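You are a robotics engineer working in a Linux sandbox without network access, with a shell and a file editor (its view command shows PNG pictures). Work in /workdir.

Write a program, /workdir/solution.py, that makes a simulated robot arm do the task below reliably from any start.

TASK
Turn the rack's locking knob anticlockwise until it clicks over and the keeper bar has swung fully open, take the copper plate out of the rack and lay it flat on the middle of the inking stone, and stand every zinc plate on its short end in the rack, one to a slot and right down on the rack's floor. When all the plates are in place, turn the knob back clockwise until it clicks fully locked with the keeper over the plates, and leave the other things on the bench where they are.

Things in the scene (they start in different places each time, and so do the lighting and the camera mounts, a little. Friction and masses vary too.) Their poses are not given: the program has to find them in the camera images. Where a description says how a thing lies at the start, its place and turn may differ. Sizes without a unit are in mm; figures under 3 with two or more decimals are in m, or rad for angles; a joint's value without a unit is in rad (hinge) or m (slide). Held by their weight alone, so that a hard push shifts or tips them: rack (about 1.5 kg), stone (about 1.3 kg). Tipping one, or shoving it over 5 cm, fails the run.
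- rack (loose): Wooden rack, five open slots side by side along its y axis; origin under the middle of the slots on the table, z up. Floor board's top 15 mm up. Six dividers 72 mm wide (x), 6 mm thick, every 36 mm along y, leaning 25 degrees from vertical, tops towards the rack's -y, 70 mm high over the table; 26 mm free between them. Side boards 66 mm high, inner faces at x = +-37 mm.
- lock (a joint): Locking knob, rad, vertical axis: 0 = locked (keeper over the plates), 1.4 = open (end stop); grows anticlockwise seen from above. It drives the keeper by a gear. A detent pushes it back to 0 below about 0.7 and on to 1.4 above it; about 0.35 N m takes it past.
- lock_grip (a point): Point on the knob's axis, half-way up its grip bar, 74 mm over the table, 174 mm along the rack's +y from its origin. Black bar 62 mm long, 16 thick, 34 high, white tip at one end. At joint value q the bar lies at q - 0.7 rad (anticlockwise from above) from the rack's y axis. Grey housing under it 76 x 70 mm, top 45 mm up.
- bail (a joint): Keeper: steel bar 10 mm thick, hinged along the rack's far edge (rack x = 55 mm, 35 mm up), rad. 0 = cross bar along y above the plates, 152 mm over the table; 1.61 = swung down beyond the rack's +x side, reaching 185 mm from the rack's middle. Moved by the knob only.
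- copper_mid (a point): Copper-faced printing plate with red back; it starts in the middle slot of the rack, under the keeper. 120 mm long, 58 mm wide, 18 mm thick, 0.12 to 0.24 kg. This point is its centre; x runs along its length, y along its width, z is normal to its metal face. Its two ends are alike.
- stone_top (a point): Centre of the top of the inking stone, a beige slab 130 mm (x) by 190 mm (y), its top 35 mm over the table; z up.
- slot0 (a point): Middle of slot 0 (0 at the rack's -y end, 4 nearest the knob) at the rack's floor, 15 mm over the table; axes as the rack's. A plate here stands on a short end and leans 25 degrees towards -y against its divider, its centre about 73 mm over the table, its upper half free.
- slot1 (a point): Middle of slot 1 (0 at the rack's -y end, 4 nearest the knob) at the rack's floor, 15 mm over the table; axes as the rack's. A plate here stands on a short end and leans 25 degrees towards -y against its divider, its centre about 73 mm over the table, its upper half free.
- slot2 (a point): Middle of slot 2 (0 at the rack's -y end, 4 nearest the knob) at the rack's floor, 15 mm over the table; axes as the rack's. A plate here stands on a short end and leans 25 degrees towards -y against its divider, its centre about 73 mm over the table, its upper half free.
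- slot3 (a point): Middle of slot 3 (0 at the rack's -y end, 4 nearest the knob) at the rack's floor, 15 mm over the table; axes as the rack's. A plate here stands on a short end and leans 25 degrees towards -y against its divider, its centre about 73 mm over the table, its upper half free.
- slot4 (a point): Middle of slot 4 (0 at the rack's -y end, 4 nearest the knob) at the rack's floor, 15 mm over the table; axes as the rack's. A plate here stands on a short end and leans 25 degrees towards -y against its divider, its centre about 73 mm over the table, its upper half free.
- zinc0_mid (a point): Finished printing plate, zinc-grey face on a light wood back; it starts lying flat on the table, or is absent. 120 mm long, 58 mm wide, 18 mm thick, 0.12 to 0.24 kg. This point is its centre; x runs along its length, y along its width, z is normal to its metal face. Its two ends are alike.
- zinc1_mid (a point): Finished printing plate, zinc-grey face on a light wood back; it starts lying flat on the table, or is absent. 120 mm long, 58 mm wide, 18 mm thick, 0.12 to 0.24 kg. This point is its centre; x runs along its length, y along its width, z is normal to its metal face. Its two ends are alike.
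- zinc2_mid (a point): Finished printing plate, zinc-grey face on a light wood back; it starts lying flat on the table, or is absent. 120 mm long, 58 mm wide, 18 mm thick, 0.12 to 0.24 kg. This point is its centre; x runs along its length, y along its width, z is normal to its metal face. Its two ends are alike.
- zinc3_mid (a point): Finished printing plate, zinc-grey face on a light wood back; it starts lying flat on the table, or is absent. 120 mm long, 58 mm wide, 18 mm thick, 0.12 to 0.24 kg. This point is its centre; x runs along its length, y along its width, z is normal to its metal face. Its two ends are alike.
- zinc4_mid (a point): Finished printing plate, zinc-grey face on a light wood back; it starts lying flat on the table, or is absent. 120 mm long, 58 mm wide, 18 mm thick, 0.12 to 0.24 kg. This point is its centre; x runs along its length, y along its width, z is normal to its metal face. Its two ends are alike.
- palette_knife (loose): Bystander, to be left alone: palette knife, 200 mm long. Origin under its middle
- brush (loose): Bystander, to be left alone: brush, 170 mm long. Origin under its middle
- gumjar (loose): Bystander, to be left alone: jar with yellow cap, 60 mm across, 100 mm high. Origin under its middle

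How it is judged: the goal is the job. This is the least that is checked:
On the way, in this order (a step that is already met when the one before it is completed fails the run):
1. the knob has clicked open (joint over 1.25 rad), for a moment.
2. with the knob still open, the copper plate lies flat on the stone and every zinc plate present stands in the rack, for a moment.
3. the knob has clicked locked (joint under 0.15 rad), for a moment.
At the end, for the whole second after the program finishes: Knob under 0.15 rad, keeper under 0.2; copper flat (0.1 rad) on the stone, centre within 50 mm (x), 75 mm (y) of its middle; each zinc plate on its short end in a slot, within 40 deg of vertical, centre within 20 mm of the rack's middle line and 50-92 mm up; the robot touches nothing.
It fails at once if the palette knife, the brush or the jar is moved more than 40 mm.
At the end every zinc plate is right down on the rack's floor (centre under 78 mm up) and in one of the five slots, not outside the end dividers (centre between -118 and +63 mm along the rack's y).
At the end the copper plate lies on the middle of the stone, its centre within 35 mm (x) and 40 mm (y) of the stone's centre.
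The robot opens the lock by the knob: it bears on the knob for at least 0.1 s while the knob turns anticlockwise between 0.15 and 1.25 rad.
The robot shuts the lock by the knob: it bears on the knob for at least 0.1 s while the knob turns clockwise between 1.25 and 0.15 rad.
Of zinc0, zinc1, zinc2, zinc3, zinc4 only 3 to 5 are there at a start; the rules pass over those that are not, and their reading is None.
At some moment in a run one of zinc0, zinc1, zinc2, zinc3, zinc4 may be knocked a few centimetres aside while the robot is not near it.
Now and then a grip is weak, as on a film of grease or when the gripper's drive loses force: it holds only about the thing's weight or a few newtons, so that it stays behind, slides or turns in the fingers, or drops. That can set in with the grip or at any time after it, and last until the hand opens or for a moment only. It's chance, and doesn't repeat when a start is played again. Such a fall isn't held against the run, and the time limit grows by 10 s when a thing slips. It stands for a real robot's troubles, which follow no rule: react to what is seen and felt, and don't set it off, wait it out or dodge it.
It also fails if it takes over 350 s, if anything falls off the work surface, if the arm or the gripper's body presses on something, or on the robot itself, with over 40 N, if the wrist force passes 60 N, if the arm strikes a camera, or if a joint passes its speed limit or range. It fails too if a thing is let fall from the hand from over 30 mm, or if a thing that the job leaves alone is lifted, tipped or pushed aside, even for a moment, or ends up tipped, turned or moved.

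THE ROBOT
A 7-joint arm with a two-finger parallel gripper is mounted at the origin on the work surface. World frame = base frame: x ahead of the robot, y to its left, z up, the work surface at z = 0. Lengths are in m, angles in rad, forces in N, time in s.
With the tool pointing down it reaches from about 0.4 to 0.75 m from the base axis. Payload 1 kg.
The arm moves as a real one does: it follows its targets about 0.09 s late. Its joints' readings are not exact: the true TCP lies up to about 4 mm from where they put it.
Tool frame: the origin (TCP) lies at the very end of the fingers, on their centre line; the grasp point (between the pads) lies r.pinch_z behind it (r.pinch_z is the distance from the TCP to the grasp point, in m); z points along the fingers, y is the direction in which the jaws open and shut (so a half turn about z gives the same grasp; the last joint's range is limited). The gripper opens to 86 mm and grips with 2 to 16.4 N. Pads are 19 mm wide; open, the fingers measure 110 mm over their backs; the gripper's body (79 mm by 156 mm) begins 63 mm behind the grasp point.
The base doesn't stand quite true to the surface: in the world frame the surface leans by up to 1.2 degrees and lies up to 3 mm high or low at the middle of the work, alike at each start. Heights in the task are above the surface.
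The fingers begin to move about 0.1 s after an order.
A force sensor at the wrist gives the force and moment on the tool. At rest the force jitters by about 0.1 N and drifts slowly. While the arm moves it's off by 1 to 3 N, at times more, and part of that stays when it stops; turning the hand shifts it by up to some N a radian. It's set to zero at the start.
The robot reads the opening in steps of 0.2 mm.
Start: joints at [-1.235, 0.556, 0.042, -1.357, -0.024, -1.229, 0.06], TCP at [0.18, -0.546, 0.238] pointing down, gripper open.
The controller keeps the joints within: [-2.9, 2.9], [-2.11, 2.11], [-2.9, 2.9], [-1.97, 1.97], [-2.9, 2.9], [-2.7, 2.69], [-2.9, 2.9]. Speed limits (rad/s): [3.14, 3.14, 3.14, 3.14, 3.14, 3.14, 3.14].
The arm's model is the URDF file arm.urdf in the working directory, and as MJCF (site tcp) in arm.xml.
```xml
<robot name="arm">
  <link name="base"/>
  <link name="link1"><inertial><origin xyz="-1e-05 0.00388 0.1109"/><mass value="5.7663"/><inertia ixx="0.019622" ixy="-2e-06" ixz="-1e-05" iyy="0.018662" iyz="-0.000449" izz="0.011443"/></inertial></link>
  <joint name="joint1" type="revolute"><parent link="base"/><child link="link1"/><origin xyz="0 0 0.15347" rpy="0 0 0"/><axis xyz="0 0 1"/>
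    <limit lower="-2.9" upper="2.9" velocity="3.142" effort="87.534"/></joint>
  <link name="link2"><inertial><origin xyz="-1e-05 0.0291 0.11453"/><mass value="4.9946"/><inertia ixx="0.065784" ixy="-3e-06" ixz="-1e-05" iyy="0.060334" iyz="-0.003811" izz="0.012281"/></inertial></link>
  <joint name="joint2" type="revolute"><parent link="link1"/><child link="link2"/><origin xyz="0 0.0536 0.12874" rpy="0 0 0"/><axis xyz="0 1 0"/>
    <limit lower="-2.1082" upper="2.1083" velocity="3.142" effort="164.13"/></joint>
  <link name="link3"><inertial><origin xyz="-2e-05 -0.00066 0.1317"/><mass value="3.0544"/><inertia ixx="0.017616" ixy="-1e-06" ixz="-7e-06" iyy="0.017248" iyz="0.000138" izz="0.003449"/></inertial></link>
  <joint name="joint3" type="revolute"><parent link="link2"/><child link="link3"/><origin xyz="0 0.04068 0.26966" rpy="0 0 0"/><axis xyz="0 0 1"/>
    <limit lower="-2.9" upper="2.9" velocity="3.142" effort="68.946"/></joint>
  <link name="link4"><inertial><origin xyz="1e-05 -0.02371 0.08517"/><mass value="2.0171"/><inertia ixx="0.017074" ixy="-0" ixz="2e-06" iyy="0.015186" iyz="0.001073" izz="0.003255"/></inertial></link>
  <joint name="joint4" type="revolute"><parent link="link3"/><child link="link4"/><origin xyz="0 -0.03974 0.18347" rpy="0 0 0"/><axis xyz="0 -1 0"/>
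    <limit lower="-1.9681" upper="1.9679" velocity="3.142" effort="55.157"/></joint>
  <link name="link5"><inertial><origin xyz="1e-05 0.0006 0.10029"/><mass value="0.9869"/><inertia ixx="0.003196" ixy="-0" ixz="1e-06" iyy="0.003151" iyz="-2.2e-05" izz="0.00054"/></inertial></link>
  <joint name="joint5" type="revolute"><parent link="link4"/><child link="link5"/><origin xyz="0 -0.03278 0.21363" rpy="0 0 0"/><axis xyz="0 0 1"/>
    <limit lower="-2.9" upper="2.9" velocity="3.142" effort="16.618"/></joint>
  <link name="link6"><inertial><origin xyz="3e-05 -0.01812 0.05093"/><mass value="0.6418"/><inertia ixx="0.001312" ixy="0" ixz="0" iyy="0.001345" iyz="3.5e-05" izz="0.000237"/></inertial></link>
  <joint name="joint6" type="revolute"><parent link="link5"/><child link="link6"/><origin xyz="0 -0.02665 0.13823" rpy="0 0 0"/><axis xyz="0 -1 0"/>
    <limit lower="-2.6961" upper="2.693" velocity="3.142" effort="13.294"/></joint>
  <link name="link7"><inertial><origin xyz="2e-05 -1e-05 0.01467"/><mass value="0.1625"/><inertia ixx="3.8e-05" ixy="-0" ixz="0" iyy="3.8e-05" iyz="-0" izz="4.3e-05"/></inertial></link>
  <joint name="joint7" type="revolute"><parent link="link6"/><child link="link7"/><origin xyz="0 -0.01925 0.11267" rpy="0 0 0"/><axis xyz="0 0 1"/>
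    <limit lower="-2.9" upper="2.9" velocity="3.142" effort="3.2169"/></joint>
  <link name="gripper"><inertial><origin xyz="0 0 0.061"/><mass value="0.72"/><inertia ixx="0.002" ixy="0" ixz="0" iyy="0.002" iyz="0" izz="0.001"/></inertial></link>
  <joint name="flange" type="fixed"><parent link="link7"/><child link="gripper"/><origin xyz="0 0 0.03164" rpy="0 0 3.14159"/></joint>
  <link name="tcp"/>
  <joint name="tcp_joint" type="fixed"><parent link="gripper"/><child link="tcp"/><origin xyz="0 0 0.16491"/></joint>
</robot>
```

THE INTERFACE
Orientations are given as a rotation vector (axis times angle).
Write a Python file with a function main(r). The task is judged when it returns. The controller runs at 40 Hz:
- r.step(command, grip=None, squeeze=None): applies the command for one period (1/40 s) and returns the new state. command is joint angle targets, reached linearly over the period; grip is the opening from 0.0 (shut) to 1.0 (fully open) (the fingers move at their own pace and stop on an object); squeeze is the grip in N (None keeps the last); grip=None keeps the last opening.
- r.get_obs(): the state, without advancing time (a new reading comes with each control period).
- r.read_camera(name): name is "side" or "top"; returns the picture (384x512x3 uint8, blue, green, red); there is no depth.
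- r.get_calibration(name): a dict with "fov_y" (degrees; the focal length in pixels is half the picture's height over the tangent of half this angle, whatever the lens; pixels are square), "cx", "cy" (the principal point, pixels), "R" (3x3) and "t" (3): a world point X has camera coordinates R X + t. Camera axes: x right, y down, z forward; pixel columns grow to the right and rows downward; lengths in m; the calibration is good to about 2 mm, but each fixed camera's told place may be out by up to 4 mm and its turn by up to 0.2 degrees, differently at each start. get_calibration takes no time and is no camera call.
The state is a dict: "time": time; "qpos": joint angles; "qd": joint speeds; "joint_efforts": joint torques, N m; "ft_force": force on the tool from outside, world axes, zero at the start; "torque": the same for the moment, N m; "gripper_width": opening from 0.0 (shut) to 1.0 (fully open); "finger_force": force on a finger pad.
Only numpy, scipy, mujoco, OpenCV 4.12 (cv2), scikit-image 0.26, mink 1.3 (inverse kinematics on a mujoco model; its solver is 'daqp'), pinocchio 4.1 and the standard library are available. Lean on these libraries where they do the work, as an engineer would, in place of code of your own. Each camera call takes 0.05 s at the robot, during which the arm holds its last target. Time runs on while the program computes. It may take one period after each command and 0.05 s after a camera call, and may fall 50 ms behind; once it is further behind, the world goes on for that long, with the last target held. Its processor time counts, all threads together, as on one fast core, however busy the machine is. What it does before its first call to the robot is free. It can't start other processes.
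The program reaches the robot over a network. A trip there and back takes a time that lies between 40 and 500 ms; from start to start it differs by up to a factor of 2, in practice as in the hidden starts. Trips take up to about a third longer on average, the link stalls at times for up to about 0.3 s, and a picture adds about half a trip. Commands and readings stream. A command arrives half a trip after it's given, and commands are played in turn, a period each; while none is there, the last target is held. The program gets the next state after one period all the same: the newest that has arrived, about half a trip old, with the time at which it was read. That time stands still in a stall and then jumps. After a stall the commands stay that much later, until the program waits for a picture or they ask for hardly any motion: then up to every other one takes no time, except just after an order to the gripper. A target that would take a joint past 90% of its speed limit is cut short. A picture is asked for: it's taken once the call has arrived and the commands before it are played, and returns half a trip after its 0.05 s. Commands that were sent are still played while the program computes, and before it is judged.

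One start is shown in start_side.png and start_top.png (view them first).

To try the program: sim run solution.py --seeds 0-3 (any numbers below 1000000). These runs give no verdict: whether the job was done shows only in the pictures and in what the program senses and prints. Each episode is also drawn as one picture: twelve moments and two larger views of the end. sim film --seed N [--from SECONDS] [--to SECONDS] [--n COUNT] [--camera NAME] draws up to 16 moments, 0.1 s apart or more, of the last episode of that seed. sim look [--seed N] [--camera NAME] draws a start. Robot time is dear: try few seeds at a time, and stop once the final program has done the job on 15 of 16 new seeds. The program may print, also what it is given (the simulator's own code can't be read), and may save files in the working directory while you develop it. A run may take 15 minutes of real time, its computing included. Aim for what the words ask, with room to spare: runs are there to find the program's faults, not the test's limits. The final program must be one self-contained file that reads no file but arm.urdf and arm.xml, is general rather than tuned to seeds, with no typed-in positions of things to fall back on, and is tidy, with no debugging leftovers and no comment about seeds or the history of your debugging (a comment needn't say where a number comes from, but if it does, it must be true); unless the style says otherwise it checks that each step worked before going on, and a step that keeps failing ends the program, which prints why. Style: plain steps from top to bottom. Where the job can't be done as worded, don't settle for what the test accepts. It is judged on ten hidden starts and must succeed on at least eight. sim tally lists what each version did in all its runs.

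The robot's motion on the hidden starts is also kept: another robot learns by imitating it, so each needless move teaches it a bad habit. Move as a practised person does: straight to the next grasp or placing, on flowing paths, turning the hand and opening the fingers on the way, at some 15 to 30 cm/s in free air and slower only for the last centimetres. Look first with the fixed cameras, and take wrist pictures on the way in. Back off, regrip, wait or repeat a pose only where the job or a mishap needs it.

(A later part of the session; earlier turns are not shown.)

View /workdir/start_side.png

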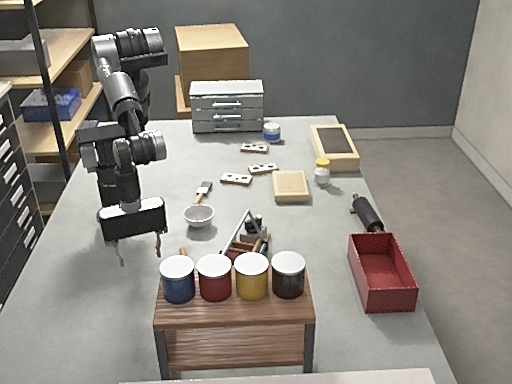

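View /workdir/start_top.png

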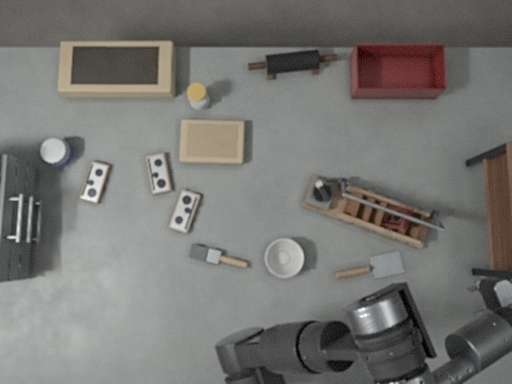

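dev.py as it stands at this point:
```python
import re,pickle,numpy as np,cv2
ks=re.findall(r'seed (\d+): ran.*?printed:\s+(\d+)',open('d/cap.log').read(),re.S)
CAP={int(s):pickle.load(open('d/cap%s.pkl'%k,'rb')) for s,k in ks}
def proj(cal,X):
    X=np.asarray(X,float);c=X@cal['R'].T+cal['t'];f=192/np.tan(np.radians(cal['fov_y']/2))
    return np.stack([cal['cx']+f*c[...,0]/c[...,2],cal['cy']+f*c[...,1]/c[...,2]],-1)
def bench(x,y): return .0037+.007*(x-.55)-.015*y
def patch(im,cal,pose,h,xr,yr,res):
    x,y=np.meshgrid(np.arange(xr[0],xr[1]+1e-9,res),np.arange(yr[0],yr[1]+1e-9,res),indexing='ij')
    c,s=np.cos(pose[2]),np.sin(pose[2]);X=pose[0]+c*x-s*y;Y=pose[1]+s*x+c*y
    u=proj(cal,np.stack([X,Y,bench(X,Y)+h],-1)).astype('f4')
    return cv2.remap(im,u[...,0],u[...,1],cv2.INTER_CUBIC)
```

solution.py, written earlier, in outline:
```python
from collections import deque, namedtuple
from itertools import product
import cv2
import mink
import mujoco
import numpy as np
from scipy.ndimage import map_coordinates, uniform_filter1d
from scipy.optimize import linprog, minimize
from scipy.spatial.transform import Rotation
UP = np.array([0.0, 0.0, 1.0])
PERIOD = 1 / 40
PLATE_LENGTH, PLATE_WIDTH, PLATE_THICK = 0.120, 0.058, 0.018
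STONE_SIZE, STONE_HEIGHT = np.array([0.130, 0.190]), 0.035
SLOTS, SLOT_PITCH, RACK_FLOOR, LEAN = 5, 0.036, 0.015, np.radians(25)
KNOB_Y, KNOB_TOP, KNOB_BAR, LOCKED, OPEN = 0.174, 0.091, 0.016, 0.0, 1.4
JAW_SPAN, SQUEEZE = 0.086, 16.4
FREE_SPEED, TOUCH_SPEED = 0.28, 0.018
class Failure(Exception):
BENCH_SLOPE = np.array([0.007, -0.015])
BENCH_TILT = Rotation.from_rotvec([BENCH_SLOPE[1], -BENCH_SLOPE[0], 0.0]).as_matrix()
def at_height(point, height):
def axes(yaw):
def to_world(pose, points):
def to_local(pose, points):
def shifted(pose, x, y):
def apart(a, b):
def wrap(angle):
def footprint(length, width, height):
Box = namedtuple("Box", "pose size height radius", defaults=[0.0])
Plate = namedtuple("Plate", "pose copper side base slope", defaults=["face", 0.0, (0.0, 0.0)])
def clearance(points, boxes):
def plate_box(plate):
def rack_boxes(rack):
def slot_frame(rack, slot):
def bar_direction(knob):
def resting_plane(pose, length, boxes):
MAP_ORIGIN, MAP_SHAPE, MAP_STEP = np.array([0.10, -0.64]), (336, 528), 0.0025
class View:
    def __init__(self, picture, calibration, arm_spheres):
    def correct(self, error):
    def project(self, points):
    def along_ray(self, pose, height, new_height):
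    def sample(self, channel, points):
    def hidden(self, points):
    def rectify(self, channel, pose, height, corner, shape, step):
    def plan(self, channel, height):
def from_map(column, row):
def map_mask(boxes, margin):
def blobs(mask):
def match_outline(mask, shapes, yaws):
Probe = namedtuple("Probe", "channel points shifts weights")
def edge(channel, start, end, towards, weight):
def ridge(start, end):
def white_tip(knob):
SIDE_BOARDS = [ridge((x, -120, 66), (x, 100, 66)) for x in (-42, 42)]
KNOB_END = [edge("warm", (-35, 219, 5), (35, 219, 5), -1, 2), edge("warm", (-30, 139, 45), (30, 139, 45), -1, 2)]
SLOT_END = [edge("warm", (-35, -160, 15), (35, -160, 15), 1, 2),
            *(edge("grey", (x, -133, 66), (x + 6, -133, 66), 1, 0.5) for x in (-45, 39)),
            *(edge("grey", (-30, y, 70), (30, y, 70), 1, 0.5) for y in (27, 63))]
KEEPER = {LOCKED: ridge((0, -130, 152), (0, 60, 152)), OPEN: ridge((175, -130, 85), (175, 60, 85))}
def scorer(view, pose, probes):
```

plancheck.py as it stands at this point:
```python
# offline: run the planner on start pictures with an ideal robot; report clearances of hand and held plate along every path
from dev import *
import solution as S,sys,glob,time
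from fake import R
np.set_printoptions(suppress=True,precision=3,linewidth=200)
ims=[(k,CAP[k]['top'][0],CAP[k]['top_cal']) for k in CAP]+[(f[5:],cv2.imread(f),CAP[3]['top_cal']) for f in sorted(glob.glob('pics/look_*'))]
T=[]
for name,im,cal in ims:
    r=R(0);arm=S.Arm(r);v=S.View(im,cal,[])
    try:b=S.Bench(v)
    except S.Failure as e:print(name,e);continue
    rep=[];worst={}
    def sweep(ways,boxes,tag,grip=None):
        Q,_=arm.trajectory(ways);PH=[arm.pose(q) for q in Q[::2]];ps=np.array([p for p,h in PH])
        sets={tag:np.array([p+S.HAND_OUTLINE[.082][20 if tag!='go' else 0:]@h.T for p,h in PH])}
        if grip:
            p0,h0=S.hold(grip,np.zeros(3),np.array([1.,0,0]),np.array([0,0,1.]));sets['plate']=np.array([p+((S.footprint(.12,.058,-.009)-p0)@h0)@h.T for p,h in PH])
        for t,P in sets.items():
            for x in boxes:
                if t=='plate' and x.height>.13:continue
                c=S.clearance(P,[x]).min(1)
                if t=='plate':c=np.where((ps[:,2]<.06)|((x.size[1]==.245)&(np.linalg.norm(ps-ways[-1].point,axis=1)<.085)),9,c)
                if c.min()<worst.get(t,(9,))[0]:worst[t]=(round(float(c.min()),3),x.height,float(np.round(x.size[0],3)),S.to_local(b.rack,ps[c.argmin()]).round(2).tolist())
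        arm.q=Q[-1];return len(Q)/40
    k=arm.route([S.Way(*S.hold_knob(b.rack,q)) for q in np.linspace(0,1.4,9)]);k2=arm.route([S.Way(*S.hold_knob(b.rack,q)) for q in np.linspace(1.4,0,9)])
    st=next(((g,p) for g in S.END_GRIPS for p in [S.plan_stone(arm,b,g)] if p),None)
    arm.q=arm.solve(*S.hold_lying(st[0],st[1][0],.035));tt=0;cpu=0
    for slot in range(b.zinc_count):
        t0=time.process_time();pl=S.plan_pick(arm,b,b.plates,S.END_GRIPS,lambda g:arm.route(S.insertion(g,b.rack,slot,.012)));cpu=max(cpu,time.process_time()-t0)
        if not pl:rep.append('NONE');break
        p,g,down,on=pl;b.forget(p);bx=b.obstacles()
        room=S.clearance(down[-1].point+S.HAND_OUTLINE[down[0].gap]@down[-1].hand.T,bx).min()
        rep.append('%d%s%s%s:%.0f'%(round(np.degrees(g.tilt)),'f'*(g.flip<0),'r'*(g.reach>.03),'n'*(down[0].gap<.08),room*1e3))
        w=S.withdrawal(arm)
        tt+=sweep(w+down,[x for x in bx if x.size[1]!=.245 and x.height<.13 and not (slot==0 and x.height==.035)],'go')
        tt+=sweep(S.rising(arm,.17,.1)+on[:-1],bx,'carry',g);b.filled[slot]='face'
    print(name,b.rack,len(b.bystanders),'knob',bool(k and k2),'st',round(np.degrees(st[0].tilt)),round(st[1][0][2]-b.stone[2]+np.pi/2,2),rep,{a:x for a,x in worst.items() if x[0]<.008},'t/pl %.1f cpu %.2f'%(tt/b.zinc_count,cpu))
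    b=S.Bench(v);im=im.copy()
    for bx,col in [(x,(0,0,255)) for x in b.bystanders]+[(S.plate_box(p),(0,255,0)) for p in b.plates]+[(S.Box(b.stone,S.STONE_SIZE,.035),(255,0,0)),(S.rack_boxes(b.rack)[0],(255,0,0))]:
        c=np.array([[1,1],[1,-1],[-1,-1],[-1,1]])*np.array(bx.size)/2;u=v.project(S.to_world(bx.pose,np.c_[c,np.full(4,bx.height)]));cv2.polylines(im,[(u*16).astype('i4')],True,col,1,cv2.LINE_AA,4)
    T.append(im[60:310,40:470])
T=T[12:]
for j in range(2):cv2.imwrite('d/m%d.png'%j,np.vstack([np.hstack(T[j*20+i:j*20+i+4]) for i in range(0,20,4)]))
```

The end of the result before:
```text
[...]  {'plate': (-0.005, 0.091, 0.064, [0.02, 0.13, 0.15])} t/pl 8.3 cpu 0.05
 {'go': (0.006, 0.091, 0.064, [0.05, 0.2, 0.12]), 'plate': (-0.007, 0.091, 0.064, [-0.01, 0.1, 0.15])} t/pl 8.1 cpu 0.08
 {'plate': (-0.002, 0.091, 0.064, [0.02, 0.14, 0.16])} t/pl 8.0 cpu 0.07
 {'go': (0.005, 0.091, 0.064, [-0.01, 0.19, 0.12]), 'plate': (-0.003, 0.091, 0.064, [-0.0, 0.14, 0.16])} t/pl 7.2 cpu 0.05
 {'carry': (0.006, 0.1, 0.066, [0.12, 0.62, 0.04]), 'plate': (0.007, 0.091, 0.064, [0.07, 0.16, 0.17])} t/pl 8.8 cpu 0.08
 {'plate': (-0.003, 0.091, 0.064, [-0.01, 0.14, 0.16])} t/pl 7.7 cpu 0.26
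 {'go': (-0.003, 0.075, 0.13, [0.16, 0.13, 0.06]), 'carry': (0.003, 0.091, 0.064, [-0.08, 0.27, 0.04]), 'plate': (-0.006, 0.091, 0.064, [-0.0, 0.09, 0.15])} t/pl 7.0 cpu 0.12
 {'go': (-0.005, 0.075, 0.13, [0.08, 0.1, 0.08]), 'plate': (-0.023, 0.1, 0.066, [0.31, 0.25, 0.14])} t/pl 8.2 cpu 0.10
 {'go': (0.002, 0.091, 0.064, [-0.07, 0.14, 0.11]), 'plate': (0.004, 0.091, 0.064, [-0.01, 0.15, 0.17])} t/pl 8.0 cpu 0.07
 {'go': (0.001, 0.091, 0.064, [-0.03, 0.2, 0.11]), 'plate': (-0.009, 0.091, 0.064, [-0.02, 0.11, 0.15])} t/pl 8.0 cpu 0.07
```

```bash
cd /workdir; for s in $(seq 140 219); do sim look --seed $s --camera top; done | tail -1; cat > a8.py <<'E'
from dev import *
import solution as S,glob
cal=CAP[3]['top_cal'];rec=[];ff=S.fit_face
def f(v,p,sh):
    s,q=ff(v,p,sh);rec.append((s,q,p));return s,q
S.fit_face=f;T=[];bad=[]
for n in sorted(glob.glob('pics/look_*')):
    v=S.View(cv2.imread(n),cal,[]);rec.clear();F=S.find_faces(v,[1.0]);best=[]
    for s,q,p in sorted(rec,key=lambda r:-r[0]):
        if s>0 and all(S.apart(q,o)>.03 for _,o in best):best.append((s,q))
    for s,q in best:
        if s<.85:bad.append((round(s,2),n));T.append((s,patch(cv2.imread(n),cal,q,.018,(-.075,.075),(-.05,.05),.001)))
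    if '52' in n[-7:-4] and len(n)==16:print(n,[(round(s,2),q.round(2)) for s,q in best])
print(sorted(bad));T=[t for s,t in sorted(T,key=lambda t:t[0])][:28]
while len(T)%14:T.append(T[0]*0)
a=np.vstack([np.hstack(T[i:i+14]) for i in range(0,len(T),14)]);b=cv2.resize(cv2.imread('pics/look_52.png')[130:200,130:260],(a.shape[1],760),interpolation=2)
cv2.imwrite('d/z.png',np.vstack([a,b]))
E
python a8.py
```

View /workdir/d/z.png

```text
picture: /workdir/pics/look_138.png
pics/look_52.png [(0.96, array([ 0.57,  0.12, -0.52])), (0.94, array([0.37, 0.36, 1.52])), (0.93, array([0.26, 0.36, 1.52])), (0.89, array([0.41, 0.09, 0.61])), (0.62, array([ 0.57,  0.28, -2.32])), (0.57, array([ 0.41, -0.21,  0.44])), (0.55, array([ 0.35, -0.37, -2.04])), (0.55, array([ 0.42, -0.27,  1.36])), (0.52, array([ 0.43, -0.14, -0.85]))]
[(0.5, 'pics/look_49.png'), (0.51, 'pics/look_101.png'), (0.51, 'pics/look_103.png'), (0.51, 'pics/look_106.png'), (0.51, 'pics/look_109.png'), (0.51, 'pics/look_113.png'), (0.51, 'pics/look_117.png'), (0.51, 'pics/look_128.png'), (0.51, 'pics/look_133.png'), (0.51, 'pics/look_20.png'), (0.51, 'pics/look_28.png'), (0.51, 'pics/look_28.png'), (0.51, 'pics/look_37.png'), (0.51, 'pics/look_39.png'), (0.51, 'pics/look_40.png'), (0.51, 'pics/look_42.png'), (0.51, 'pics/look_44.png'), (0.51, 'pics/look_59.png'), (0.51, 'pics/look_62.png'), (0.51, 'pics/look_65.png'), (0.51, 'pics/look_71.png'), (0.51, 'pics/look_74.png'), (0.51, 'pics/look_76.png'), (0.51, 'pics/look_90.png'), (0.51, 'pics/look_97.png'), (0.51, 'pics/look_99.png'), (0.52, 'pics/look_104.png'), (0.52, 'pics/look_105.png'), (0.52, 'pics/look_109.png'), (0.52, 'pics/look_114.png'), (0.52, 'pics/look_115.png'), (0.52, 'pics/look_118.png'), (0.52, 'pics/look_135.png'), (0.52, 'pics/look_26.png'), (0.52, 'pics/look_26.png'), (0.52, 'pics/look_26.png'), (0.52, 'pics/look_28.png'), (0.52, 'pics/look_29.png'), (0.52, 'pics/look_30.png'), (0.52, 'pics/look_31.png'), (0.52, 'pics/look_32.png'), (0.52, 'pics/look_36.png'),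 (0.52, 'pics/look_37.png'), (0.52, 'pics/look_39.png'), (0.52, 'pics/look_41.png'), (0.52, 'pics/look_45.png'), (0.52, 'pics/look_50.png'), (0.52, 'pics/look_52.png'), (0.52, 'pics/look_54.png'), (0.52, 'pics/look_54.png'), (0.52, 'pics/look_74.png'), (0.52, 'pics/look_74.png'), (0.52, 'pics/look_77.png'), (0.52, 'pics/look_77.png'), (0.52, 'pics/look_80.png'), (0.52, 'pics/look_80.png'), (0.52, 'pics/look_81.png'), (0.52, 'pics/look_81.png'), (0.52, 'pics/look_84.png'), (0.52, 'pics/look_89.png'), (0.52, 'pics/look_93.png'), (0.52, 'pics/look_95.png'), (0.52, 'pics/look_96.png'), (0.52, 'pics/look_97.png'), (0.52, 'pics/look_98.png'), (0.53, 'pics/look_100.png'), (0.53, 'pics/look_103.png'), (0.53, 'pics/look_104.png'), (0.53, 'pics/look_104.png'), (0.53, 'pics/look_105.png'), (0.53, 'pics/look_106.png'), (0.53, 'pics/look_106.png'), (0.53, 'pics/look_111.png'), (0.53, 'pics/look_116.png'), (0.53, 'pics/look_116.png'), (0.53, 'pics/look_118.png'), (0.53, 'pics/look_120.png'), (0.53, 'pics/look_121.png'), (0.53, 'pics/look_121.png'), (0.53, 'pics/look_124.png'), (0.53, 'pics/look_129.png'), (0.53, 'pics/look_130.png'), (0.53, 'pics/look_131.png'), (0.53, 'pics/look_133.png'), (0.53, 'pics/look_133.png'), (0.53, 'pics/look_135.png'), (0.53, 'pics/look_135.png'), (0.53, 'pics/look_137.png'), (0.53, 'pics/look_138.png'), (0.53, 'pics/look_19.png'), (0.53, 'pics/look_26.png'), (0.53, 'pics/look_34.png'), (0.53, 'pics/look_38.png'), (0.53, 'pics/look_47.png'), (0.53, 'pics/look_50.png'), (0.53, 'pics/look_53.png'), (0.53, 'pics/look_55.png'), (0.53, 'pics/look_56.png'), (0.53, 'pics/look_57.png'), (0.53, 'pics/look_57.png'), (0.53, 'pics/look_63.png'), (0.53, 'pics/look_65.png'), (0.53, 'pics/look_65.png'), (0.53, 'pics/look_67.png'), (0.53, 'pics/look_70.png'), (0.53, 'pics/look_72.png'), (0.53, 'pics/look_73.png'), (0.53, 'pics/look_75.png'), (0.53, 'pics/look_76.png'), (0.53, 'pics/look_85.png'), (0.53, 'pics/look_85.png'), (0.53, 'pics/look_86.png'), (0.53, 'pics/look_87.png'),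 (0.53, 'pics/look_88.png'), (0.53, 'pics/look_91.png'), (0.53, 'pics/look_91.png'), (0.53, 'pics/look_94.png'), (0.53, 'pics/look_97.png'), (0.53, 'pics/look_98.png'), (0.54, 'pics/look_104.png'), (0.54, 'pics/look_109.png'), (0.54, 'pics/look_112.png'), (0.54, 'pics/look_113.png'), (0.54, 'pics/look_119.png'), (0.54, 'pics/look_125.png'), (0.54, 'pics/look_125.png'), (0.54, 'pics/look_127.png'), (0.54, 'pics/look_128.png'), (0.54, 'pics/look_128.png'), (0.54, 'pics/look_130.png'), (0.54, 'pics/look_137.png'), (0.54, 'pics/look_137.png'), (0.54, 'pics/look_20.png'), (0.54, 'pics/look_22.png'), (0.54, 'pics/look_32.png'), (0.54, 'pics/look_44.png'), (0.54, 'pics/look_46.png'), (0.54, 'pics/look_47.png'), (0.54, 'pics/look_48.png'), (0.54, 'pics/look_48.png'), (0.54, 'pics/look_50.png'), (0.54, 'pics/look_51.png'), (0.54, 'pics/look_53.png'), (0.54, 'pics/look_53.png'), (0.54, 'pics/look_53.png'), (0.54, 'pics/look_55.png'), (0.54, 'pics/look_61.png'), (0.54, 'pics/look_61.png'), (0.54, 'pics/look_66.png'), (0.54, 'pics/look_69.png'), (0.54, 'pics/look_69.png'), (0.54, 'pics/look_72.png'), (0.54, 'pics/look_73.png'), (0.54, 'pics/look_73.png'), (0.54, 'pics/look_75.png'), (0.54, 'pics/look_76.png'), (0.54, 'pics/look_78.png'), (0.54, 'pics/look_79.png'), (0.54, 'pics/look_80.png'), (0.54, 'pics/look_84.png'), (0.54, 'pics/look_84.png'), (0.54, 'pics/look_86.png'), (0.54, 'pics/look_87.png'), (0.54, 'pics/look_89.png'), (0.54, 'pics/look_92.png'), (0.54, 'pics/look_94.png'), (0.54, 'pics/look_94.png'), (0.54, 'pics/look_98.png'), (0.54, 'pics/look_98.png'), (0.54, 'pics/look_99.png'), (0.55, 'pics/look_102.png'), (0.55, 'pics/look_105.png'), (0.55, 'pics/look_113.png'), (0.55, 'pics/look_113.png'), (0.55, 'pics/look_115.png'), (0.55, 'pics/look_122.png'), (0.55, 'pics/look_123.png'), (0.55, 'pics/look_124.png'), (0.55, 'pics/look_131.png'), (0.55, 'pics/look_134.png'), (0.55, 'pics/look_135.png'), (0.55, 'pics/look_136.png'), (0.55, 'pics/look_21.png'), (0.55, 'pics/look_22.png'),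 (0.55, 'pics/look_26.png'), (0.55, 'pics/look_26.png'), (0.55, 'pics/look_29.png'), (0.55, 'pics/look_30.png'), (0.55, 'pics/look_30.png'), (0.55, 'pics/look_31.png'), (0.55, 'pics/look_32.png'), (0.55, 'pics/look_32.png'), (0.55, 'pics/look_32.png'), (0.55, 'pics/look_33.png'), (0.55, 'pics/look_34.png'), (0.55, 'pics/look_41.png'), (0.55, 'pics/look_43.png'), (0.55, 'pics/look_45.png'), (0.55, 'pics/look_45.png'), (0.55, 'pics/look_52.png'), (0.55, 'pics/look_52.png'), (0.55, 'pics/look_58.png'), (0.55, 'pics/look_60.png'), (0.55, 'pics/look_60.png'), (0.55, 'pics/look_61.png'), (0.55, 'pics/look_62.png'), (0.55, 'pics/look_66.png'), (0.55, 'pics/look_66.png'), (0.55, 'pics/look_67.png'), (0.55, 'pics/look_67.png'), (0.55, 'pics/look_67.png'), (0.55, 'pics/look_72.png'), (0.55, 'pics/look_80.png'), (0.55, 'pics/look_81.png'), (0.55, 'pics/look_82.png'), (0.55, 'pics/look_83.png'), (0.55, 'pics/look_87.png'), (0.55, 'pics/look_88.png'), (0.55, 'pics/look_93.png'), (0.55, 'pics/look_95.png'), (0.55, 'pics/look_99.png'), (0.56, 'pics/look_100.png'), (0.56, 'pics/look_102.png'), (0.56, 'pics/look_103.png'), (0.56, 'pics/look_107.png'), (0.56, 'pics/look_109.png'), (0.56, 'pics/look_109.png'), (0.56, 'pics/look_114.png'), (0.56, 'pics/look_120.png'), (0.56, 'pics/look_127.png'), (0.56, 'pics/look_129.png'), (0.56, 'pics/look_138.png'), (0.56, 'pics/look_19.png'), (0.56, 'pics/look_20.png'), (0.56, 'pics/look_23.png'), (0.56, 'pics/look_23.png'), (0.56, 'pics/look_26.png'), (0.56, 'pics/look_30.png'), (0.56, 'pics/look_32.png'), (0.56, 'pics/look_34.png'), (0.56, 'pics/look_38.png'), (0.56, 'pics/look_40.png'), (0.56, 'pics/look_42.png'), (0.56, 'pics/look_43.png'), (0.56, 'pics/look_48.png'), (0.56, 'pics/look_54.png'), (0.56, 'pics/look_55.png'), (0.56, 'pics/look_57.png'), (0.56, 'pics/look_59.png'), (0.56, 'pics/look_64.png'), (0.56, 'pics/look_65.png'), (0.56, 'pics/look_67.png'), (0.56, 'pics/look_69.png'), (0.56, 'pics/look_69.png'), (0.56, 'pics/look_88.png'), (0.56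, 'pics/look_94.png'), (0.57, 'pics/look_109.png'), (0.57, 'pics/look_114.png'), (0.57, 'pics/look_116.png'), (0.57, 'pics/look_117.png'), (0.57, 'pics/look_118.png'), (0.57, 'pics/look_120.png'), (0.57, 'pics/look_123.png'), (0.57, 'pics/look_130.png'), (0.57, 'pics/look_130.png'), (0.57, 'pics/look_131.png'), (0.57, 'pics/look_136.png'), (0.57, 'pics/look_25.png'), (0.57, 'pics/look_26.png'), (0.57, 'pics/look_28.png'), (0.57, 'pics/look_34.png'), (0.57, 'pics/look_35.png'), (0.57, 'pics/look_42.png'), (0.57, 'pics/look_43.png'), (0.57, 'pics/look_47.png'), (0.57, 'pics/look_51.png'), (0.57, 'pics/look_52.png'), (0.57, 'pics/look_58.png'), (0.57, 'pics/look_60.png'), (0.57, 'pics/look_63.png'), (0.57, 'pics/look_72.png'), (0.57, 'pics/look_73.png'), (0.57, 'pics/look_76.png'), (0.57, 'pics/look_81.png'), (0.57, 'pics/look_82.png'), (0.57, 'pics/look_85.png'), (0.57, 'pics/look_91.png'), (0.57, 'pics/look_92.png'), (0.58, 'pics/look_107.png'), (0.58, 'pics/look_108.png'), (0.58, 'pics/look_108.png'), (0.58, 'pics/look_108.png'), (0.58, 'pics/look_119.png'), (0.58, 'pics/look_123.png'), (0.58, 'pics/look_135.png'), (0.58, 'pics/look_29.png'), (0.58, 'pics/look_33.png'), (0.58, 'pics/look_33.png'), (0.58, 'pics/look_35.png'), (0.58, 'pics/look_37.png'), (0.58, 'pics/look_39.png'), (0.58, 'pics/look_43.png'), (0.58, 'pics/look_48.png'), (0.58, 'pics/look_51.png'), (0.58, 'pics/look_59.png'), (0.58, 'pics/look_62.png'), (0.58, 'pics/look_68.png'), (0.58, 'pics/look_70.png'), (0.58, 'pics/look_72.png'), (0.58, 'pics/look_76.png'), (0.58, 'pics/look_76.png'), (0.58, 'pics/look_77.png'), (0.58, 'pics/look_78.png'), (0.58, 'pics/look_80.png'), (0.58, 'pics/look_89.png'), (0.58, 'pics/look_90.png'), (0.58, 'pics/look_96.png'), (0.59, 'pics/look_100.png'), (0.59, 'pics/look_105.png'), (0.59, 'pics/look_106.png'), (0.59, 'pics/look_106.png'), (0.59, 'pics/look_108.png'), (0.59, 'pics/look_128.png'), (0.59, 'pics/look_130.png'), (0.59, 'pics/look_132.png'), (0.59, 'pics/look_135.png'),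 (0.59, 'pics/look_136.png'), (0.59, 'pics/look_22.png'), (0.59, 'pics/look_22.png'), (0.59, 'pics/look_25.png'), (0.59, 'pics/look_35.png'), (0.59, 'pics/look_37.png'), (0.59, 'pics/look_49.png'), (0.59, 'pics/look_50.png'), (0.59, 'pics/look_57.png'), (0.59, 'pics/look_68.png'), (0.59, 'pics/look_69.png'), (0.59, 'pics/look_69.png'), (0.59, 'pics/look_78.png'), (0.59, 'pics/look_82.png'), (0.59, 'pics/look_88.png'), (0.59, 'pics/look_93.png'), (0.59, 'pics/look_96.png'), (0.6, 'pics/look_131.png'), (0.6, 'pics/look_131.png'), (0.6, 'pics/look_132.png'), (0.6, 'pics/look_134.png'), (0.6, 'pics/look_134.png'), (0.6, 'pics/look_45.png'), (0.6, 'pics/look_58.png'), (0.6, 'pics/look_64.png'), (0.6, 'pics/look_71.png'), (0.6, 'pics/look_72.png'), (0.6, 'pics/look_72.png'), (0.6, 'pics/look_78.png'), (0.6, 'pics/look_80.png'), (0.6, 'pics/look_80.png'), (0.6, 'pics/look_87.png'), (0.6, 'pics/look_88.png'), (0.6, 'pics/look_95.png'), (0.61, 'pics/look_101.png'), (0.61, 'pics/look_117.png'), (0.61, 'pics/look_118.png'), (0.61, 'pics/look_119.png'), (0.61, 'pics/look_131.png'), (0.61, 'pics/look_137.png'), (0.61, 'pics/look_137.png'), (0.61, 'pics/look_28.png'), (0.61, 'pics/look_36.png'), (0.61, 'pics/look_61.png'), (0.61, 'pics/look_64.png'), (0.61, 'pics/look_64.png'), (0.61, 'pics/look_68.png'), (0.61, 'pics/look_81.png'), (0.61, 'pics/look_85.png'), (0.61, 'pics/look_89.png'), (0.61, 'pics/look_93.png'), (0.61, 'pics/look_93.png'), (0.61, 'pics/look_93.png'), (0.61, 'pics/look_97.png'), (0.62, 'pics/look_131.png'), (0.62, 'pics/look_29.png'), (0.62, 'pics/look_29.png'), (0.62, 'pics/look_36.png'), (0.62, 'pics/look_38.png'), (0.62, 'pics/look_48.png'), (0.62, 'pics/look_52.png'), (0.62, 'pics/look_60.png'), (0.62, 'pics/look_61.png'), (0.62, 'pics/look_70.png'), (0.62, 'pics/look_74.png'), (0.62, 'pics/look_80.png'), (0.62, 'pics/look_82.png'), (0.62, 'pics/look_93.png'), (0.62, 'pics/look_96.png'), (0.63, 'pics/look_105.png'), (0.63, 'pics/look_107.png'), (0.63, 'pics/look_112.png'),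 (0.63, 'pics/look_135.png'), (0.63, 'pics/look_21.png'), (0.63, 'pics/look_24.png'), (0.63, 'pics/look_30.png'), (0.63, 'pics/look_38.png'), (0.63, 'pics/look_78.png'), (0.63, 'pics/look_92.png'), (0.63, 'pics/look_97.png'), (0.63, 'pics/look_99.png'), (0.63, 'pics/look_99.png'), (0.64, 'pics/look_112.png'), (0.64, 'pics/look_122.png'), (0.64, 'pics/look_22.png'), (0.64, 'pics/look_54.png'), (0.64, 'pics/look_56.png'), (0.64, 'pics/look_98.png'), (0.64, 'pics/look_99.png'), (0.65, 'pics/look_103.png'), (0.65, 'pics/look_130.png'), (0.65, 'pics/look_21.png'), (0.65, 'pics/look_55.png'), (0.65, 'pics/look_60.png'), (0.65, 'pics/look_65.png'), (0.65, 'pics/look_67.png'), (0.65, 'pics/look_89.png'), (0.66, 'pics/look_108.png'), (0.66, 'pics/look_23.png'), (0.66, 'pics/look_61.png'), (0.66, 'pics/look_66.png'), (0.67, 'pics/look_122.png'), (0.67, 'pics/look_53.png'), (0.77, 'pics/look_116.png'), (0.85, 'pics/look_26.png')]
```

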